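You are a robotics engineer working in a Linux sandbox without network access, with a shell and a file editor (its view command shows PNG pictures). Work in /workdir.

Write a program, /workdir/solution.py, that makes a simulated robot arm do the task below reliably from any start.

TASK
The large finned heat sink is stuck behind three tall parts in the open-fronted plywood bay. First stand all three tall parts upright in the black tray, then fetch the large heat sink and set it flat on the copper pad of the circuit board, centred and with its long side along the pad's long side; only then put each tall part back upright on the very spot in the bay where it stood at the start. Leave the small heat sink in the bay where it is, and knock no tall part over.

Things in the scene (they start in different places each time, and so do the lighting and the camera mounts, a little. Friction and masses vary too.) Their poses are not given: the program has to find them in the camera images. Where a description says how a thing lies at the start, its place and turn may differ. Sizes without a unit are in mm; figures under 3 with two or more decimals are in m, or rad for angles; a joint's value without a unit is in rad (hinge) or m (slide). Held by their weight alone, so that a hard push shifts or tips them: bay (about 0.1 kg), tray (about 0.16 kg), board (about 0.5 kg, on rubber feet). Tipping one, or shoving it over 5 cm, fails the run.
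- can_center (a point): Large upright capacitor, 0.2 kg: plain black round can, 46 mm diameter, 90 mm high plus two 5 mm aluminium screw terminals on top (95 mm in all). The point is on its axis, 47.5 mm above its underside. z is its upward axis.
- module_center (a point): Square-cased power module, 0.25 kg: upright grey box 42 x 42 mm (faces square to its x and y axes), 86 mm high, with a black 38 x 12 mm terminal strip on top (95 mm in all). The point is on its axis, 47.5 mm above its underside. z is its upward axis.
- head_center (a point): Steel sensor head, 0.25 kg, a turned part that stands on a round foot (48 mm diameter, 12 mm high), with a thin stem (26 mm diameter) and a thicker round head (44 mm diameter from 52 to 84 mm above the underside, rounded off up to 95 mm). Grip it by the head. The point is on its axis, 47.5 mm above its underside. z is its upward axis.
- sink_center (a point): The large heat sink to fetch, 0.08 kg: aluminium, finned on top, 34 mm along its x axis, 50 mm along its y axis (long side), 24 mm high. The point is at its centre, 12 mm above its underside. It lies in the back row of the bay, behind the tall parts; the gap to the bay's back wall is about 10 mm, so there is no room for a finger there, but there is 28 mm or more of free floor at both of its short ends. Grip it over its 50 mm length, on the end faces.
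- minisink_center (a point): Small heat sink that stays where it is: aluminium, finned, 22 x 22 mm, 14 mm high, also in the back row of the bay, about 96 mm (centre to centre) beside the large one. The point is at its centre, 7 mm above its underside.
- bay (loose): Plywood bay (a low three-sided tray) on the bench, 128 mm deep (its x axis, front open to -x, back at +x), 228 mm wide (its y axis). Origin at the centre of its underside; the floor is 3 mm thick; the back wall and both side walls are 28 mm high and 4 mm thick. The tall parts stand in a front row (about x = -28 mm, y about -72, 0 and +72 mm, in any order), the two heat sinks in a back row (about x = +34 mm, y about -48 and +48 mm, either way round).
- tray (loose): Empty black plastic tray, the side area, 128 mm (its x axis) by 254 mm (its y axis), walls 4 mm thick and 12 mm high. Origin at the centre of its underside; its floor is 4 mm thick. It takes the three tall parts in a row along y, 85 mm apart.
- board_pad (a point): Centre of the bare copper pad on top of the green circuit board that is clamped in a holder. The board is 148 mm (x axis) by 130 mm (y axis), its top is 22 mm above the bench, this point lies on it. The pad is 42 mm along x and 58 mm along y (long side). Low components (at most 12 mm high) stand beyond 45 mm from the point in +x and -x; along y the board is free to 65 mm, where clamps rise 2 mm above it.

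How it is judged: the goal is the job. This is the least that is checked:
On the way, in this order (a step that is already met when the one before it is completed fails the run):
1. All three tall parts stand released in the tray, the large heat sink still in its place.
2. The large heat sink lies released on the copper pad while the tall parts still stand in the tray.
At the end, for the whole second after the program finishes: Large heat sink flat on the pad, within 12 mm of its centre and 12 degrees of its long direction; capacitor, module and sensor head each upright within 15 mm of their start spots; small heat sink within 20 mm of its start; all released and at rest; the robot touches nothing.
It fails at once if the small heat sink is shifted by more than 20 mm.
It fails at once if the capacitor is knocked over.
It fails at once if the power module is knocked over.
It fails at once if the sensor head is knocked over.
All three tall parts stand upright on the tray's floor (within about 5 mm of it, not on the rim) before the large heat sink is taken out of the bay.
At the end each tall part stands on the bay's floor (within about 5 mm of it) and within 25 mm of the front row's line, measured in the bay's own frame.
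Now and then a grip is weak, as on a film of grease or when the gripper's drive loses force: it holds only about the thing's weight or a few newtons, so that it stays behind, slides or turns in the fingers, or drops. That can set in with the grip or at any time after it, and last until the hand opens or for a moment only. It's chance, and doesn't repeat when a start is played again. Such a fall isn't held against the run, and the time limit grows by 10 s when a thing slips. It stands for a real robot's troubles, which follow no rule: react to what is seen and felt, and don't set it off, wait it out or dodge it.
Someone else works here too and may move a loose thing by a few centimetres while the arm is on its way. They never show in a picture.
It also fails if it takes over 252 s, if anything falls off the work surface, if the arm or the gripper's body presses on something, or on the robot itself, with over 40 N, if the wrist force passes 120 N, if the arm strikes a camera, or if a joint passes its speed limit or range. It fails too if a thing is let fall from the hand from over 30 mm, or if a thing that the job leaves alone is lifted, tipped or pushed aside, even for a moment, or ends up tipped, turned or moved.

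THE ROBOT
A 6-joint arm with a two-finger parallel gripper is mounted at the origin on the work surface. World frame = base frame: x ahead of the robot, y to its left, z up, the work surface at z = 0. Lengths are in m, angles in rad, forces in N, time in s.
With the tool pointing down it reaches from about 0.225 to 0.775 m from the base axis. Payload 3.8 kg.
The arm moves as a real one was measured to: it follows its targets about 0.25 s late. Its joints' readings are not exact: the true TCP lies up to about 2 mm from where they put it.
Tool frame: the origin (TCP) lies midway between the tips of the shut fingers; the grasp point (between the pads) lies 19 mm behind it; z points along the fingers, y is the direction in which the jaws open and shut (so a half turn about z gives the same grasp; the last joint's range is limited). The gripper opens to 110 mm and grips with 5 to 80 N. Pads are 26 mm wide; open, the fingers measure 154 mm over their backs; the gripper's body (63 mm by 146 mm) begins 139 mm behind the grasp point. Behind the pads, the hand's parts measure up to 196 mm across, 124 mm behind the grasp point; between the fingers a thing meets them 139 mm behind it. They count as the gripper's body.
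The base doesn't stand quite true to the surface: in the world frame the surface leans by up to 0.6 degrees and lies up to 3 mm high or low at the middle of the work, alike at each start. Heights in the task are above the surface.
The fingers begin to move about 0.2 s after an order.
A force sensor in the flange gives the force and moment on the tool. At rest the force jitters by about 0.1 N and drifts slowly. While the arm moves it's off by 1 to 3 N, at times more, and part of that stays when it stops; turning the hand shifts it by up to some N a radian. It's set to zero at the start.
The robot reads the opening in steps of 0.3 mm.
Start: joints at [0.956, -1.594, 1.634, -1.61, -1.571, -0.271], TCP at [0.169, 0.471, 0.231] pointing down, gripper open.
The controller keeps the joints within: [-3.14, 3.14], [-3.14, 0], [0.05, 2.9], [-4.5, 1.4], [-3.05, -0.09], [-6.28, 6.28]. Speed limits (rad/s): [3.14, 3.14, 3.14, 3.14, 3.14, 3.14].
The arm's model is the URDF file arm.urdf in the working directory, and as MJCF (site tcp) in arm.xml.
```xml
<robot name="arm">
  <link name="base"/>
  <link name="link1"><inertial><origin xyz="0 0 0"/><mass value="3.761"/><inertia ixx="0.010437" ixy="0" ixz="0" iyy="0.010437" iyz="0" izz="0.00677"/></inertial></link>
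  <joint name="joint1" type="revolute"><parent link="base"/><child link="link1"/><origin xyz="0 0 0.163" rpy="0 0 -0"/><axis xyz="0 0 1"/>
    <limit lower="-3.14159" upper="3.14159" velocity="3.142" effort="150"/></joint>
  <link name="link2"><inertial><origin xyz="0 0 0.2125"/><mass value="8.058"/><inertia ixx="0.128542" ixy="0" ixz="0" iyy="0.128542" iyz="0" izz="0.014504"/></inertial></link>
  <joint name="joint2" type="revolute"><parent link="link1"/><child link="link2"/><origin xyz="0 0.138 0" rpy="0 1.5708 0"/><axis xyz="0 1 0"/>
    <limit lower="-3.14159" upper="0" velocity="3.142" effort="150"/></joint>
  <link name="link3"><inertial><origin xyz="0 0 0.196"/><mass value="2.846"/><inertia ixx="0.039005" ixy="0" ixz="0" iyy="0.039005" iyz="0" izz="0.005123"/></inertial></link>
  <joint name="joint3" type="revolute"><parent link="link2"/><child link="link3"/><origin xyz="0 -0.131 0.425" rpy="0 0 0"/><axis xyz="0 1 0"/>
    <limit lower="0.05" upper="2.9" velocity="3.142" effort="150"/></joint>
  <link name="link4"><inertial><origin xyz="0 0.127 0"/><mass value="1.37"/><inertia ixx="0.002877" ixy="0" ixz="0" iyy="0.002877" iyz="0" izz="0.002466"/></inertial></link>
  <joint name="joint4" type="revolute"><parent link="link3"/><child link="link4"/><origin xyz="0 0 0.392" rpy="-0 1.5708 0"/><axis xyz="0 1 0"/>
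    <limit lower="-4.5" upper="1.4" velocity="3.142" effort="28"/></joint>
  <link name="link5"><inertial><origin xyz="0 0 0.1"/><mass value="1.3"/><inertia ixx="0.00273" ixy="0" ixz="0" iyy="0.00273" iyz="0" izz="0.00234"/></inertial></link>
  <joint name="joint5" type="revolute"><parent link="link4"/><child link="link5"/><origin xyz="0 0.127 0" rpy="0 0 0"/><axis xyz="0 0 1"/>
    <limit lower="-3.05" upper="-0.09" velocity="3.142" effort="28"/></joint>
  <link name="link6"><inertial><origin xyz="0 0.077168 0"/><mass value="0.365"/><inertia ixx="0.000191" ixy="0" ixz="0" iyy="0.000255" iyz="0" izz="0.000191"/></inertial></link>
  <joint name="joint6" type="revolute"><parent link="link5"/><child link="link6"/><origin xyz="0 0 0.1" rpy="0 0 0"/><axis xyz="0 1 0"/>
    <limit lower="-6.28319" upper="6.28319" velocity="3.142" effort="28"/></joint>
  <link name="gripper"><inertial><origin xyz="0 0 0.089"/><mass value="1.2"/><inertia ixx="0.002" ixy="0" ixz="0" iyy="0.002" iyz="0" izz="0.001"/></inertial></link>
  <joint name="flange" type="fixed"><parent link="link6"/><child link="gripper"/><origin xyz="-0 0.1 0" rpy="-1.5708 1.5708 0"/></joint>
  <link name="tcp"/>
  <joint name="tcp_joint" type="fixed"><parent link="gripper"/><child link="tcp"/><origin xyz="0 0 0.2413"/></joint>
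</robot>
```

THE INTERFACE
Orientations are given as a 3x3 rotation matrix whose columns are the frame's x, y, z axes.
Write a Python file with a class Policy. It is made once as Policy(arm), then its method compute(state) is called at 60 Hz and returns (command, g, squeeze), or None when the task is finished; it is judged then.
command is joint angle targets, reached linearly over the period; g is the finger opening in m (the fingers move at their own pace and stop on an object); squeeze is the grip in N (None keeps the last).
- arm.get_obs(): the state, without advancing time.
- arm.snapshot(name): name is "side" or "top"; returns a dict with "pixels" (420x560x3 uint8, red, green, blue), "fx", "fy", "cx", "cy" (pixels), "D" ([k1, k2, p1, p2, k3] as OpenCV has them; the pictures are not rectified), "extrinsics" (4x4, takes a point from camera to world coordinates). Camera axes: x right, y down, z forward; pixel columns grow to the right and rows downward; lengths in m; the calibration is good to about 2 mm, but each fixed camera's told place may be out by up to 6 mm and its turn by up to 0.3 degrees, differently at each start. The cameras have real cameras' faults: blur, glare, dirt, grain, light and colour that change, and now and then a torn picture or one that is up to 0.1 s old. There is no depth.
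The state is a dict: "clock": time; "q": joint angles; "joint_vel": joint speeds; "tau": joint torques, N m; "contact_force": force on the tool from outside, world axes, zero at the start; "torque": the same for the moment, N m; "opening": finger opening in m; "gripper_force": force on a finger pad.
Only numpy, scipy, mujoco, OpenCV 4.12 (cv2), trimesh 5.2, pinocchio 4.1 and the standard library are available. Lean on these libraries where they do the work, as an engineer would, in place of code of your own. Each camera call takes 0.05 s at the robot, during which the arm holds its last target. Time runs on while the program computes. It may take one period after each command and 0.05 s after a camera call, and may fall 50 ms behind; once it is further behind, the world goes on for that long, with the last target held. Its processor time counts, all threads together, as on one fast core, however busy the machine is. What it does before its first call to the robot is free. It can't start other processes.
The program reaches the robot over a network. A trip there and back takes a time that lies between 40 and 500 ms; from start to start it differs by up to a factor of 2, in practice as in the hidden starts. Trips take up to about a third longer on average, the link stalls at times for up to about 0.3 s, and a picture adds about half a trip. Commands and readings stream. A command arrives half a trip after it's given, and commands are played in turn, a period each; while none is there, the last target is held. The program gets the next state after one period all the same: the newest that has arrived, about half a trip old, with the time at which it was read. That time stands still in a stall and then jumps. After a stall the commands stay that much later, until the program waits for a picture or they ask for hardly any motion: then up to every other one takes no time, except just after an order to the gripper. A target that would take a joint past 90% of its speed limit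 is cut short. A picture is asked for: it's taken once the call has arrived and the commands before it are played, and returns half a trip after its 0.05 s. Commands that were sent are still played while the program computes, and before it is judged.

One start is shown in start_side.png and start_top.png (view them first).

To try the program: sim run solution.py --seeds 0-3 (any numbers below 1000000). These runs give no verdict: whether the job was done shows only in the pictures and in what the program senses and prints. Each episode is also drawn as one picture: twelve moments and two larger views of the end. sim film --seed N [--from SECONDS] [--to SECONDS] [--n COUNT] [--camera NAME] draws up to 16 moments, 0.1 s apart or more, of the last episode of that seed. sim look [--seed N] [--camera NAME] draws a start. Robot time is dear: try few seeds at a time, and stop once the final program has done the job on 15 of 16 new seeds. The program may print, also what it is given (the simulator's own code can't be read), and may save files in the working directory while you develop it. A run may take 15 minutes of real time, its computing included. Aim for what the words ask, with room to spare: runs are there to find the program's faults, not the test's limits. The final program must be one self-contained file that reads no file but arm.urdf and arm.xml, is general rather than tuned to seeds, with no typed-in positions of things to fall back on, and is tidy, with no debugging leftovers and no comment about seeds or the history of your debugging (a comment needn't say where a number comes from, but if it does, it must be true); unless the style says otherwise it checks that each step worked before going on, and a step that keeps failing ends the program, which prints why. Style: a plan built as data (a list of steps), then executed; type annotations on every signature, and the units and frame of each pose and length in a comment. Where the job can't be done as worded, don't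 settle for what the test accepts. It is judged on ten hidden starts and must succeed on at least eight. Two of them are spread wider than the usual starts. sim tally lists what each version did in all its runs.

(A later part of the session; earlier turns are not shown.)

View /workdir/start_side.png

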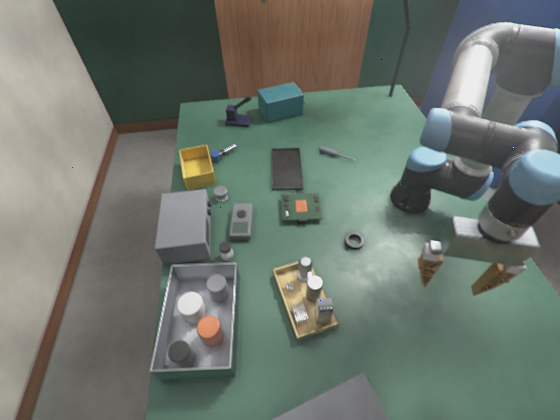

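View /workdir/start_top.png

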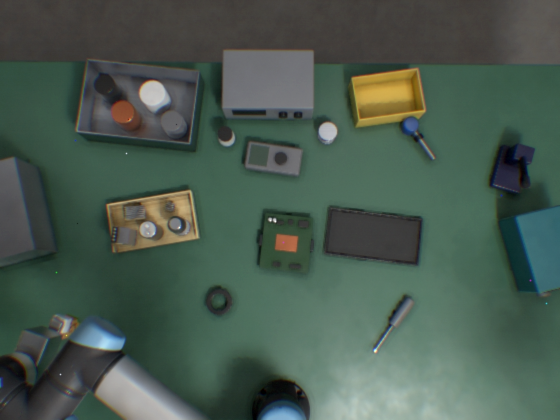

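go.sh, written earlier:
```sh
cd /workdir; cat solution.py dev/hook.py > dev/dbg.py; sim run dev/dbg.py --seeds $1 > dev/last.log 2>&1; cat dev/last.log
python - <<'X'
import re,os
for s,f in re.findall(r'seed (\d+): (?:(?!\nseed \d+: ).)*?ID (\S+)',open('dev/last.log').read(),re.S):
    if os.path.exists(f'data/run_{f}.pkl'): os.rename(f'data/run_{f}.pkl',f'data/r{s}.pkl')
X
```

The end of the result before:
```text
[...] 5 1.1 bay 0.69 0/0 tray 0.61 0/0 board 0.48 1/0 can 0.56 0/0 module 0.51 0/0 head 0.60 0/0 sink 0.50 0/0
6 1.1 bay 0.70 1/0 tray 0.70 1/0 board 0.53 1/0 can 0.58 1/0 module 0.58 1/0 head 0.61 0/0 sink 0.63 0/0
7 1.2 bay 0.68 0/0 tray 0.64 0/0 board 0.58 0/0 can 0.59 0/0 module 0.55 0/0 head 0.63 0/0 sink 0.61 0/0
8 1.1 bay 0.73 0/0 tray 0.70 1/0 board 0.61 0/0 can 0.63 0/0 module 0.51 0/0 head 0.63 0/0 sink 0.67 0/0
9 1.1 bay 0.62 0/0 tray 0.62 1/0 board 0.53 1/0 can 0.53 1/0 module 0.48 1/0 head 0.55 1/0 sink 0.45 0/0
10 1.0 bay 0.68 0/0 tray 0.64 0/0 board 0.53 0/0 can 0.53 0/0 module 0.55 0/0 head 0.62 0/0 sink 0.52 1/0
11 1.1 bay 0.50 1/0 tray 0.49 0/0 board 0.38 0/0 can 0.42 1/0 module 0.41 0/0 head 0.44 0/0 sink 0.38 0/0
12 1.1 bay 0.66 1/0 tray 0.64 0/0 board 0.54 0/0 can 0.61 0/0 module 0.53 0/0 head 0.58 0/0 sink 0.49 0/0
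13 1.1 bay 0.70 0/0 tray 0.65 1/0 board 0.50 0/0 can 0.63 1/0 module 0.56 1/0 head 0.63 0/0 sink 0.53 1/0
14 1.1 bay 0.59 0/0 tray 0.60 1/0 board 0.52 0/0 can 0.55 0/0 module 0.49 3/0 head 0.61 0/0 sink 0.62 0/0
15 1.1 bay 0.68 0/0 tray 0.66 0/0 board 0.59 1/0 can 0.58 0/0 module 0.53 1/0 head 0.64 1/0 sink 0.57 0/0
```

```bash
cd /workdir && wc -l solution.py && cat solution.py | sed -n 1,620p
```

```bash
cd /workdir && sed -n 620,1200p solution.py
```

```bash
cd /workdir && ls dev; cat dev/go.sh dev/drop.py dev/t10.py dev/ed.py
```

```text
1144 solution.py
"""Fetch the large heat sink from behind three tall parts, seat it on the board, put the parts back.

The top camera is first calibrated against the robot's own hand. Things are found by laying their
outlines on the colour edges of the pictures. The job is a list of Steps; each is looked at before
the hand goes down, watched through the fingers and the wrist force, and checked afterwards. A thing
that slips from the hand is searched for, stood up if need be, and taken again.

Units are m, rad, N and s unless a comment says otherwise. A pose is a 4x4 matrix; "world" is the
robot's base frame, and a tool pose is the world pose of the TCP.
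"""
from __future__ import annotations

import itertools
from collections.abc import Callable, Generator, Iterable, Sequence
from dataclasses import dataclass
from typing import Any

import cv2
import mujoco
import numpy as np
import trimesh
from scipy.optimize import least_squares
from scipy.spatial.transform import Rotation, Slerp

Array = np.ndarray
Action = Generator[None, None, Any]  # runs over control periods; each yield sends one command
cv2.setNumThreads(1)

RATE = 60.0                # Hz
REACH = (0.225, 0.775)     # m from the base axis, tool pointing down
TALL = ("can", "module", "head")
STATIONS = ("bay", "tray", "board")
FLOOR = {"bay": 0.003, "tray": 0.004, "board": 0.022}                              # m above the bench
HALF = {"bay": (0.064, 0.114), "tray": (0.064, 0.127), "board": (0.074, 0.065)}    # m, own x and y
WIDTH = {"can": 0.046, "module": 0.042, "head": 0.044, "sink": 0.050}              # m between the pads
RADIUS = {"can": 0.023, "module": 0.03, "head": 0.024, "sink": 0.03, "minisink": 0.016,
          "bay": 0.13, "tray": 0.14, "board": 0.08}                                # m about its own z
TIP_HEIGHT = {"can": 0.044, "module": 0.044, "head": 0.044, "sink": 0.005}         # m, TCP above its underside
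# m, a held thing's underside above its spot, low enough that it cannot slide out below the fingertips
HOVER = {"can": 0.044, "module": 0.044, "head": 0.044, "sink": 0.015}
GRASP_DEPTH = 0.019        # m from the TCP back to the grasp point
TRAVEL_Z = 0.130           # m, world: fingertips above the tall parts
# m, world z of a carried thing's underside: low, so that a fall is short
CARRY_Z = {"can": 0.062, "module": 0.062, "head": 0.062, "sink": 0.054}
CARRY_SPEED = 0.2          # m/s
LANE = 0.11                # m in front of a row: a carried thing passes the tall parts there
SQUEEZE = 22.0             # N
ATTEMPTS = 5               # per step


class Failure(Exception):
    """The job cannot go on."""


class Setback(Exception):
    """This attempt at a step went wrong; the hand is empty again and the step may be repeated."""


# ------------------------------------------------------------------ geometry

def frame(origin: Sequence[float], rot: Array | None = None) -> Array:
    """Pose from an origin (m) and a 3x3 rotation."""
    pose = np.eye(4)
    pose[:3, 3] = origin
    if rot is not None:
        pose[:3, :3] = rot
    return pose


def turn(axis: str, angle: float) -> Array:
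    """3x3 rotation by angle (rad) about a coordinate axis."""
    return Rotation.from_euler(axis, angle).as_matrix()


def apply(pose: Array, points: Array) -> Array:
    """Take points (..., 3; m) from the pose's own frame to its parent frame."""
    return np.asarray(points) @ pose[:3, :3].T + pose[:3, 3]


def yaw_of(pose: Array) -> float:
    """Heading (rad) of the pose's x axis in its parent frame."""
    return float(np.arctan2(pose[1, 0], pose[0, 0]))


def nearest(angle: float, to: float, period: float) -> float:
    """The angle (rad), give or take whole periods, that is nearest to another."""
    return to + (angle - to + period / 2) % period - period / 2


def apart(a: Array, b: Array) -> float:
    """Horizontal distance (m) between two world poses."""
    return float(np.linalg.norm(a[:2, 3] - b[:2, 3]))


def upright(pose: Array) -> bool:
    """Whether a world pose has its z axis up."""
    return bool(pose[2, 2] > 0.9)


def shifted(pose: Array, step: Sequence[float]) -> Array:
    """The world pose moved by (dx m, dy m) and turned by (rad) about its own vertical."""
    return frame(pose[:3, 3] + [step[0], step[1], 0.0], turn("z", step[2]) @ pose[:3, :3])


def at_height(pose: Array, z: float) -> Array:
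    """The world pose moved vertically to world z (m)."""
    return frame([pose[0, 3], pose[1, 3], z], pose[:3, :3])


def bench_height(x: float, y: float) -> float:
    """World z (m) of the work surface at world x, y (m); measured by touching it with the fingertips."""
    return 0.0015 + 0.0025 * (x - 0.36) + 0.0035 * y


def on_bench(x: float, y: float, yaw: float, lift: float = 0.0) -> Array:
    """Upright world pose at x, y (m), turned by yaw (rad), lift (m) above the work surface."""
    return frame([x, y, bench_height(x, y) + lift], turn("z", yaw))


def pointing_down(position: Sequence[float], jaw: float) -> Array:
    """Tool pose at a world position (m) whose jaws move along the world heading jaw (rad)."""
    heading = nearest(jaw, 0.75 * np.pi, np.pi)  # the half turn that suits the last joint
    return frame(position, turn("z", heading + np.pi / 2) @ turn("x", np.pi))


def swung(tool: Array, angle: float) -> Array:
    """The tool pose turned by angle (rad) about the jaws' axis through the grasp point."""
    return tool @ frame([0, 0, -GRASP_DEPTH], turn("y", angle)) @ frame([0, 0, GRASP_DEPTH])


class Solid:
    """Convex hull of some points (m, in the frame of the thing it belongs to)."""

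    def __init__(self, points: Array) -> None:
        hull = trimesh.convex.convex_hull(points)
        planes = np.c_[hull.face_normals, -(hull.face_normals * hull.triangles_center).sum(1)]
        real = hull.face_adjacency_angles > 0.02
        self.planes = planes[np.unique(planes.round(4) + 0.0, axis=0, return_index=True)[1]]
        self.edges = np.array(hull.vertices[hull.face_adjacency_edges[real]])
        self.edge_faces = planes[hull.face_adjacency[real]]
        self.sharp = hull.face_adjacency_angles[real] > 0.7

    def outline(self, eye: Array) -> Array:
        """Ends (n, 2, 3) of the silhouette and crease edges seen from eye (m, own frame)."""
        facing = self.edge_faces @ np.r_[eye, 1.0] > 0
        return self.edges[(facing[:, 0] != facing[:, 1]) | (facing.all(1) & self.sharp)]

    def hides(self, eye: Array, points: Array) -> Array:
        """Which points (n, 3) lie behind the solid as seen from eye (m, own frame)."""
        skin = 0.0002  # m; keeps a solid from hiding its own surface
        start = self.planes[:, :3] @ eye + self.planes[:, 3] + skin
        rate = (points - eye) @ self.planes[:, :3].T + 1e-12
        cross = -start / rate
        enter = np.where(rate < 0, cross, 0.0).max(1)
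        leave = np.where(rate > 0, cross, 1.0).min(1)
        return enter < np.minimum(leave, 1.0)


Placed = tuple[Sequence[Solid], Array]  # solids, and the world pose of their frame


def box(x: tuple[float, float], y: tuple[float, float], z: tuple[float, float]) -> Solid:
    """Box between the given limits (mm)."""
    return Solid(np.array(list(itertools.product(x, y, z))) / 1000)


def lathe(*rings: tuple[float, float]) -> Solid:
    """Body of revolution about z through rings of (radius mm, height mm)."""
    angles = np.arange(16) * np.pi / 8
    return Solid(np.array([(r * np.cos(a), r * np.sin(a), z) for r, z in rings for a in angles]) / 1000)


# In mm. Each thing's own frame has its origin at the centre of its underside (the board's: on the
# bench under the pad), z up. The bay is drawn as the pictures show it: only its walls' outer
# edges count, and its bright wood looks 3 mm larger all round than it is.
SHAPES: dict[str, list[Solid]] = {
    "can": [lathe((23.3, 0), (23.3, 90))],
    "module": [box((-21, 21), (-21, 21), (0, 86))],
    "head": [lathe((24, 0), (24, 12)), lathe((13, 12), (13, 52)), lathe((22, 52), (22, 84), (15, 95))],
    "sink": [box((-17, 17), (-25, 25), (0, 24))],
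    "minisink": [box((-11, 11), (-11, 11), (0, 14))],
    "bay": [box((-67, 67), (-117, 117), (0, 3)), box((66, 67), (-117, 117), (0, 28)),
            box((-67, 67), (116, 117), (0, 28)), box((-67, 67), (-117, -116), (0, 28))],
    "tray": [box((-64, 64), (-127, 127), (0, 12))],
    "board": [box((-74, 74), (-65, 65), (21, 21.9)), box((-21, 21), (-29, 29), (21.9, 22.1))],
}


def patch(xs: Iterable[float], ys: Iterable[float], z: float) -> Array:
    """Grid of points (n, 3; m) from coordinates in mm."""
    return np.array(list(itertools.product(xs, ys, [z]))) / 1000


# Points on each grey thing's top, in its own frame: the lighter ones, then the darker ones if any.
TOPS: dict[str, tuple[Array, ...]] = {
    "can": (patch((-13, 0, 13), (-13, 0, 13), 90),),
    "module": (patch((-15, -5, 5, 15), (-15, -8, -1), 86), patch(range(-15, 16, 5), (10, 17), 95)),
    "head": (patch((-7, 0, 7), (-7, 0, 7), 95), patch((-13.5, 13.5), (-13.5, 13.5), 89)),
    "sink": (patch((-12, 0, 12), (-20, -7, 7, 20), 24),),
    "minisink": (patch((-6, 6), (-6, 6), 14),),
}
# Points along a tall part's axis, in its own frame: what covers them is grey when it lies on its side.
SPINE = np.concatenate([patch((0,), (-7, 0, 7), z) for z in (8, 25, 42, 60, 77)])
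# What tells the ends of a lying part (own x axis down) apart where its outline does not: the length
# (m) of its body, whether the mark is light (+1) or dark (-1), and the groups of points where it may
# show. The can has its terminals on top, the module a groove near its foot.
END_MARKS: dict[str, tuple[float, int, Array]] = {
    "can": (0.090, 1, patch((-11, 0, 11), range(-12, 13, 4), 92)[:, None]),
    "module": (0.086, -1, np.array([patch((-21,), range(-12, 13, 4), z) for z in range(9, 17)])),
}
# Weights of brightness, redness and yellowness in a thing's edges, where they are not equal: the
# bay's own shadows make brightness edges just inside its walls.
EMPHASIS = {"bay": (0.15, 1.0, 0.5)}
# In mm, each in its link's frame: envelopes, used to tell what the arm hides.
LINKS: dict[str, list[Solid]] = {
    "link2": [box((-60, 60), (-70, 70), (-60, 485))],
    "link3": [box((-50, 50), (-55, 55), (-60, 435))],
    "link4": [box((-45, 45), (-60, 127), (-45, 45))],
    "link5": [box((-45, 45), (-45, 45), (-60, 100))],
    "link6": [box((-45, 45), (-60, 106), (-45, 45))],
}


def hand_shape(opening: float) -> list[Solid]:
    """Gripper body, fingers and finger mounts as they look, in the tool frame, at an opening (m)."""
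    gap = opening * 500  # mm from the tool axis to each pad
    profile = [(13, 0, 2), (13, 3, 2), (14, 29, -54), (15, 0, -118), (15, 45, -118)]  # mm
    solids = [box((-25, 25), (-73, 73), (-230, -158))]
    for side in (-1, 1):
        solids.append(Solid(np.array([(flip * x, side * (gap + y), z)
                                      for x, y, z in profile for flip in (-1, 1)]) / 1000))
        solids.append(box((-15, 15), (side * (gap + 10), side * (gap + 43)), (-144, -118)))
    return solids


# ------------------------------------------------------------------ pictures

class View:
    """One camera's picture: its colour gradients, its pose, and where the robot was at the time."""

    def __init__(self, camera: str, shot: dict[str, Any], robot: list[Placed], correction: Array) -> None:
        self.camera = camera
        self.robot = robot  # the hand first, then the links
        self.trust = 1.0 if camera == "top" else 0.4
        self.matrix = np.array([[shot["fx"], 0, shot["cx"]], [0, shot["fy"], shot["cy"]], [0, 0, 1]])
        self.told = np.array(shot["extrinsics"])
        self.correct(correction)
        pixels = cv2.undistort(shot["pixels"], self.matrix, shot["D"]) if np.any(shot["D"]) else shot["pixels"]
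        red, green, blue = cv2.split(np.log(pixels.astype(np.float32) + 0.3 * float(pixels.mean()) + 1))
        self.colour = cv2.merge([cv2.GaussianBlur((red + 2 * green + blue) / 4, (0, 0), 0.6),     # brightness
                                 cv2.GaussianBlur(2 * (red - green), (0, 0), 1.0),                # redness
                                 cv2.GaussianBlur(0.75 * (red + green - 2 * blue), (0, 0), 1.0)])  # yellowness
        self.slopes = [cv2.Scharr(self.colour, -1, *order, scale=1 / 32) for order in ((1, 0), (0, 1))]

    def correct(self, correction: Array) -> None:
        """Set the camera's pose: the told one, moved (3, m) and turned (3, rad) in world axes."""
        self.eye = self.told[:3, 3] + correction[:3]
        self.rot = Rotation.from_rotvec(correction[3:]).as_matrix() @ self.told[:3, :3]

    def project(self, points: Array) -> Array:
        """Pixel positions (..., 2) of world points (..., 3; m)."""
        rays = (points - self.eye).reshape(-1, 3) @ (self.rot @ self.matrix.T)
        return (rays[:, :2] / rays[:, 2:]).reshape(*points.shape[:-1], 2)

    def hidden(self, points: Array, things: Iterable[Placed]) -> Array:
        """Which world points (n, 3; m) the things hide from this camera."""
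        hidden = np.zeros(len(points), bool)
        for solids, pose in things:
            back = np.linalg.inv(pose)
            eye, local = apply(back, self.eye), apply(back, points)
            for solid in solids:
                hidden |= solid.hides(eye, local)
        return hidden

    def outline(self, thing: Placed, others: Iterable[Placed]) -> tuple[Array, float]:
        """A thing's visible edge pieces (n, 2, 3; m, world), and the share that others leave in view."""
        solids, pose = thing
        eye = apply(np.linalg.inv(pose), self.eye)
        edges = np.concatenate([solid.outline(eye) for solid in solids])
        counts = (np.linalg.norm(edges[:, 1] - edges[:, 0], axis=1) / 0.016).astype(int) + 1
        shares = np.array([(i / n, (i + 1) / n) for n in counts for i in range(n)])[..., None]
        edges = np.repeat(edges, counts, axis=0)
        pieces = apply(pose, edges[:, :1] + shares * (edges[:, 1:] - edges[:, :1]))
        pieces = pieces[~self.hidden(pieces.mean(1), [thing])]
        clear = ~self.hidden(pieces.mean(1), others)
        return pieces[clear], float(clear.mean())

    def contrast(self, ends: Array, emphasis: Sequence[float] = (1, 1, 1)) -> tuple[Array, Array]:
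        """Colour step (k, n, 3; its size levels off at 1) across line pieces (k, n, 2, 2; px), and
        their lengths (k, n; px). The emphasis weighs the three colour channels."""
        ends = ends.astype(np.float32)
        run = ends[:, :, 1] - ends[:, :, 0]
        length = np.hypot(run[..., 0], run[..., 1]) + 1e-6
        spots = [ends[:, :, 0] + np.float32(share) * run for share in (1 / 6, 1 / 2, 5 / 6)]
        du, dv = (sum(cv2.remap(slope, spot, None, cv2.INTER_LINEAR) for spot in spots) for slope in self.slopes)
        across = (du * run[..., 1:] - dv * run[..., :1]) / (3 * length[..., None]) * np.float32(emphasis)
        return across / (np.sqrt(np.einsum("knc,knc->kn", across, across)) + 0.1)[..., None], length
< truncated lines 299-366 >
...ll (dx m, dy m, turn rad) within reach (m) and swing (rad) of zero, nearest first."""
    line = np.arange(-round(reach / step), round(reach / step) + 1) * step
    turns = np.arange(-round(swing / swing_step), round(swing / swing_step) + 1) * swing_step
    steps = np.stack(np.meshgrid(line, line, turns), -1).reshape(-1, 3)
    return steps[np.argsort(np.abs(steps).sum(1))]


def match(name: str, pose: Array, views: Sequence[View], others: Sequence[Placed], steps: Array) -> Fit:
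    """The best of the poses that the steps (k, 3; see grid) make of a thing's world pose."""
    dx, dy, cos, sin = steps[:, :1], steps[:, 1:2], np.cos(steps[:, 2:]), np.sin(steps[:, 2:])

    def stepped(points: Array) -> Array:
        x, y, z = (points.reshape(-1, 3) - pose[:3, 3]).T
        moved = np.stack(np.broadcast_arrays(cos * x - sin * y + dx, sin * x + cos * y + dy, z), -1)
        return (moved + pose[:3, 3]).reshape(-1, *points.shape)

    total, weight, credit, in_view = np.zeros(len(steps)), 1e-6, 0.0, 1.0
    for view in views:
        pieces, share = view.outline((SHAPES[name], pose), [*view.robot, *others])
        if view.camera == "top":
            in_view = min(1.0, share / 0.7)  # a few edges of a mostly hidden outline prove little
        if not len(pieces):
            continue
        strength, length = view.evidence(view.project(stepped(pieces)), EMPHASIS.get(name, (1, 1, 1)))
        trust = length.mean(0) * view.trust
        total, weight = total + strength @ trust, weight + trust.sum()
        if view.camera == "top" and name in TOPS and share > 0.5:
            light, *dark = (view.colours(stepped(apply(pose, points)))
                            for points in (TOPS[name] if upright(pose) else (SPINE,)))
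            credit = -0.6 * tint(np.concatenate([light, *dark], axis=1)).mean(1)
            if dark:
                credit += 0.15 * (np.clip(light[..., 0].mean(1) - dark[0][..., 0].mean(1), -0.2, 0.3) - 0.2)
    scores = in_view * total / weight + credit
    return Fit(shifted(pose, steps[np.argmax(scores)]), float(scores.max()))


def locate(name: str, pose: Array, views: Sequence[View], others: Sequence[Placed],
           reach: float, swing: float, taken: Sequence[Array] = ()) -> Fit:
    """Fit a thing within reach (m) and swing (rad) of a world pose, coarse to fine, but not onto
    the world poses that are taken by other things."""
    radius = RADIUS[name] if upright(pose) else 0.06
    if name in ("can", "head") and upright(pose):
        swing = 0.0
    coarse = 0.003 if reach < 0.02 else 0.004  # m
    steps = grid(reach, coarse, swing, coarse / radius)
    for other in taken:
        steps = steps[np.linalg.norm(pose[:2, 3] + steps[:, :2] - other[:2, 3], axis=1) > 0.03]
    fit = match(name, pose, views, others, steps)
    for span, step in ((0.003, 0.0015), (0.001, 0.0005)):
        fit = match(name, fit.pose, views, others, grid(span, step, min(swing, span / radius), step / radius))
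    return fit


def rectangles(view: View, mix: Sequence[float], half: tuple[float, float], lift: float) -> list[Array]:
    """World poses, best first, of rectangles (half sizes in m), lift (m) above the work surface, that
    stand out on all four sides in a mix of the view's colour channels."""
    cell = 0.004  # m
    x, y = np.meshgrid(np.arange(0.14, 0.86, cell), np.arange(-0.72, 0.72, cell), indexing="ij")
    spots = view.project(np.stack([x, y, np.full_like(x, lift)], -1)).astype(np.float32)
    plan = cv2.remap(view.colour @ np.float32(mix), spots, None, cv2.INTER_LINEAR,
                     borderMode=cv2.BORDER_REPLICATE)
    u, v = np.meshgrid(*[np.arange(-42, 43) * cell] * 2, indexing="ij")
    yaws, contrasts = np.radians(np.arange(-42, 43, 6)), []
    for yaw in yaws:
        a, b = u * np.cos(yaw) + v * np.sin(yaw), v * np.cos(yaw) - u * np.sin(yaw)
        sides = []
        for out, along in ((a - half[0], abs(b) - half[1]), (-a - half[0], abs(b) - half[1]),
                           (b - half[1], abs(a) - half[0]), (-b - half[1], abs(a) - half[0])):
            inner, outer = ((along < 0) & (side * out > 0) & (side * out < 0.014) for side in (-1, 1))
            sides.append(cv2.filter2D(plan, -1, np.float32(inner / inner.sum() - outer / outer.sum())))
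        contrasts.append(np.min(sides, 0) + np.mean(sides, 0))
    contrast, turned = np.max(contrasts, 0), np.argmax(contrasts, 0)
    contrast[(np.hypot(x, y) < REACH[0]) | (np.hypot(x, y) > REACH[1])] = -np.inf
    poses = []
    for _ in range(4):
        at = np.unravel_index(np.argmax(contrast), contrast.shape)
        poses.append(on_bench(x[at], y[at], yaws[turned[at]]))
        contrast[np.hypot(x - x[at], y - y[at]) < 0.12] = -np.inf
    return poses


def changes(before: View, now: View, centre: Array) -> list[Array]:
    """World points (m) on the bench, near a world pose, where two views differ most, clear of the robot."""
    difference = now.colour - before.colour
    difference -= cv2.blur(difference, (61, 61))
    amount = cv2.GaussianBlur(np.linalg.norm(difference, axis=-1), (0, 0), 6)
    line = np.arange(-0.3, 0.301, 0.006)  # m
    points = np.stack(np.meshgrid(centre[0, 3] + line, centre[1, 3] + line, 0.03), -1)[:, :, 0]
    found = cv2.remap(amount, now.project(points).astype(np.float32), None, cv2.INTER_LINEAR)
    covered = now.hidden(points.reshape(-1, 3), [*before.robot, *now.robot]).reshape(found.shape)
    found[cv2.dilate(covered.astype(np.uint8), np.ones((15, 15))) > 0] = 0.0
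    peaks = []
    for _ in range(6):
        peaks.append(points[np.unravel_index(np.argmax(found), found.shape)])
        found[np.linalg.norm(points - peaks[-1], axis=-1) < 0.06] = 0.0
    return peaks


def right_way_round(name: str, pose: Array, views: Sequence[View]) -> Array:
    """A lying part's world pose, turned end for end if its marks say so."""
    if name not in END_MARKS:
        return pose
    length, sign, groups = END_MARKS[name]

    def marked(way: Array) -> float:
        colours = [view.colours(apply(way, groups)).mean(1) for view in views]
        return sum(view.trust * (sign * colour[:, 0] - 2 * tint(colour)).max() for view, colour in zip(views, colours))

    return max(pose, pose @ frame([0, 0, length], turn("x", np.pi)), key=marked)


class Scene:
    """What is known of the things: their world poses, kept up to date from pictures."""

    def __init__(self) -> None:
        self.poses: dict[str, Array] = {}
        self.first_scores: dict[str, float] = {}

    def others(self, *left_out: str) -> list[Placed]:
        return [(SHAPES[name], pose) for name, pose in self.poses.items() if name not in left_out]

    def within(self, station: str, pose: Array) -> Array:
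        """A world pose expressed in the station's frame."""
        return np.linalg.inv(self.poses[station]) @ pose

    def station_under(self, pose: Array) -> str | None:
        """The station that a world pose lies over, if any."""
        return next((station for station in STATIONS
                     if np.all(np.abs(self.within(station, pose)[:2, 3]) < HALF[station])), None)

    def floor_under(self, pose: Array) -> float:
        """World z (m) of the surface under a world pose."""
        return bench_height(*pose[:2, 3]) + FLOOR.get(self.station_under(pose), 0.0)

    def find_stations(self, top: View) -> None:
        """Find the wooden bay, the copper pad and the black tray anywhere within reach."""
        for name, mix, half, lift in (("bay", (0, 1, 1), HALF["bay"], 0.02),
                                      ("board", (0, 1, 0.3), (0.021, 0.029), FLOOR["board"]),
                                      ("tray", (-0.5, 1, 0), HALF["tray"], 0.01)):
            free = [pose for pose in rectangles(top, mix, half, lift)
                    if all(apart(pose, taken) > 0.12 for taken in self.poses.values())]
            if not free:
                raise Failure(f"the {name} was not found")
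            self.poses[name] = locate(name, free[0], [top], [], 0.009, 0.09).pose

    def find_contents(self, views: Sequence[View]) -> None:
        """Tell which thing stands at each place of the bay's two rows, and exactly where."""
        bay, floor = self.poses["bay"], FLOOR["bay"]
        row = [bay @ frame([-0.028, y, floor]) for y in (-0.072, 0.0, 0.072)]  # world, from m in the bay's frame
        fits = {}
        for name, i in itertools.product(TALL, range(3)):
            others = self.others() + [(SHAPES["can"], row[j]) for j in range(3) if j != i]
            fits[name, i] = locate(name, row[i], views, others, 0.012, 0.6)
            if name == "module":  # its terminal strip may face either way
                flipped = locate(name, shifted(row[i], (0, 0, np.pi)), views, others, 0.012, 0.6)
                fits[name, i] = best([fits[name, i], flipped])
        order = max(itertools.permutations(TALL),
                    key=lambda names: sum(fits[name, i].score for i, name in enumerate(names)))
        self.poses.update({name: fits[name, i].pose for i, name in enumerate(order)})

        back = [bay @ frame([0.034, y, floor]) for y in (-0.048, 0.048)]  # world, from m in the bay's frame
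        sinks = [locate("sink", spot, views, self.others(), 0.012, 0.25) for spot in back]
        large = int(sinks[1].score > sinks[0].score)
        self.poses["sink"] = sinks[large].pose
        self.poses["minisink"] = locate("minisink", back[1 - large], views, self.others(), 0.012, 0.8).pose
        self.first_scores = {name: self.near(name, views).score for name in self.poses}
        faint = [name for name, score in self.first_scores.items() if score < 0.2 and name != "minisink"]
        if faint:
            raise Failure(f"not recognised in the pictures: {', '.join(faint)}")

    def convincing(self, name: str, fit: Fit) -> bool:
        """Whether a fit is good enough to be the thing, judged by how it looked at the start."""
        return fit.score > 0.72 * min(self.first_scores[name], 0.55)

    def near(self, name: str, views: Sequence[View]) -> Fit:
        """The best fit close to the thing's known pose. The top camera's view comes first among the
        views; it alone places the stations."""
        views = views[:1] if name in STATIONS else views
        return locate(name, self.poses[name], views, self.others(name), 0.003, 0.003 / RADIUS[name])

    def follow(self, name: str, views: Sequence[View]) -> Fit:
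        """Where the thing is now, given that it may have been moved by a few centimetres."""
        views = views[:1] if name in STATIONS else views
        pose, others, here = self.poses[name], self.others(name), self.near(name, views)
        around = match(name, pose, views, others, grid(0.052, 0.004))
        if apart(around.pose, pose) > 0.005 or apart(here.pose, pose) > 0.004 or not self.convincing(name, here):
            moved = locate(name, pose, views, others, 0.056, 0.25 if name in STATIONS else 0.5, self.taken(name))
            if moved.score > here.score + 0.03:
                return moved
        return here

    def taken(self, name: str) -> list[Array]:
        """World poses of the other things, which this one cannot share."""
        return [pose for other, pose in self.poses.items() if other != name and not {name, other} & {*STATIONS}]

    def search(self, name: str, views: Sequence[View], earlier: View) -> Fit:
        """Find a thing that fell near its recorded pose, standing or lying. It is also looked for
        wherever the top camera's view differs from an earlier one."""
        others, taken, felt = self.others(name), self.taken(name), self.poses[name]
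        places = [(frame(felt[:3, 3]), 0.056)]  # world pose, and the reach (m) around it
        places += [(frame(spot), 0.028) for spot in changes(earlier, views[0], felt)
                   if all(apart(frame(spot), other) > 0.04 for other in taken)]
        grounds = [(at_height(place, self.floor_under(place)), reach) for place, reach in places]
        found = []
        for ground, reach in grounds:
            rough = best(locate(name, shifted(ground, (0, 0, k * np.pi / 2)), views[:1], others, reach, 0.8, taken)
                         for k in range({"module": 4, "sink": 2}.get(name, 1)))
            found.append(locate(name, at_height(rough.pose, self.floor_under(rough.pose)), views, others, 0.009, 0.15))
        free = [fit for fit in found if all(apart(fit.pose, other) > 0.03 for other in taken)]
        standing = best([Fit(felt, 0.0), *free])
        if free and free[0] is found[0] and found[0].score > standing.score - 0.1:
            standing = found[0]  # near where it was felt is the likeliest place
        if name not in TALL:
            return standing
        on_side = frame([0, 0, WIDTH[name] / 2], turn("y", np.pi / 2)) @ frame([0, 0, -0.0475])  # in a ground pose
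        rough = best(locate(name, shifted(ground, (0, 0, k * np.pi / 6)) @ on_side, views[:1], others, 0.028, 0.27)
                     for ground, _ in grounds for k in range(12))
        lying = locate(name, rough.pose, views, others, 0.003, 0.05)
        return best([standing, Fit(right_way_round(name, lying.pose, views), lying.score)])

    def drift(self, name: str, pairs: Sequence[tuple[View, View]]) -> float:
        """How far (m) the thing has moved between the earlier and later view of each pair."""
        steps, mismatch = grid(0.042, 0.003), 0.0
        for before, now in pairs:
            others = [*before.robot, *now.robot, *self.others(name)]
            pieces, _ = now.outline((SHAPES[name], self.poses[name]), others)
            if len(pieces):
                was, length = before.contrast(before.project(pieces[None]))
                found, _ = now.contrast(now.project(pieces + steps[:, None, None]))
                mismatch = mismatch + ((found - was) ** 2).sum(-1) @ length[0]
        return float(np.linalg.norm(steps[np.argmin(mismatch)]))

    def update(self, name: str, pose: Array) -> None:
        """Record a thing's new world pose; a station that was moved takes its contents along."""
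        if name in STATIONS and apart(pose, self.poses[name]) > 0.005:
            carry = pose @ np.linalg.inv(self.poses[name])
            for other in [other for other in self.poses if other not in STATIONS]:
                if self.station_under(self.poses[other]) == name:
                    self.poses[other] = carry @ self.poses[other]
        self.poses[name] = pose


# ------------------------------------------------------------------ the robot

class Robot:
    """The arm and hand: kinematics, the command being sent, and motions as Actions."""

    def __init__(self, arm: Any) -> None:
        self.arm = arm
        self.model = mujoco.MjModel.from_xml_path("arm.xml")
        self.data = mujoco.MjData(self.model)
        self.corrections = {"top": np.zeros(6), "side": np.zeros(6)}
        self.state: dict[str, Any] = {}
        self.q = np.zeros(6)   # rad, joint targets
        self.opening = 0.11    # m, finger target
```

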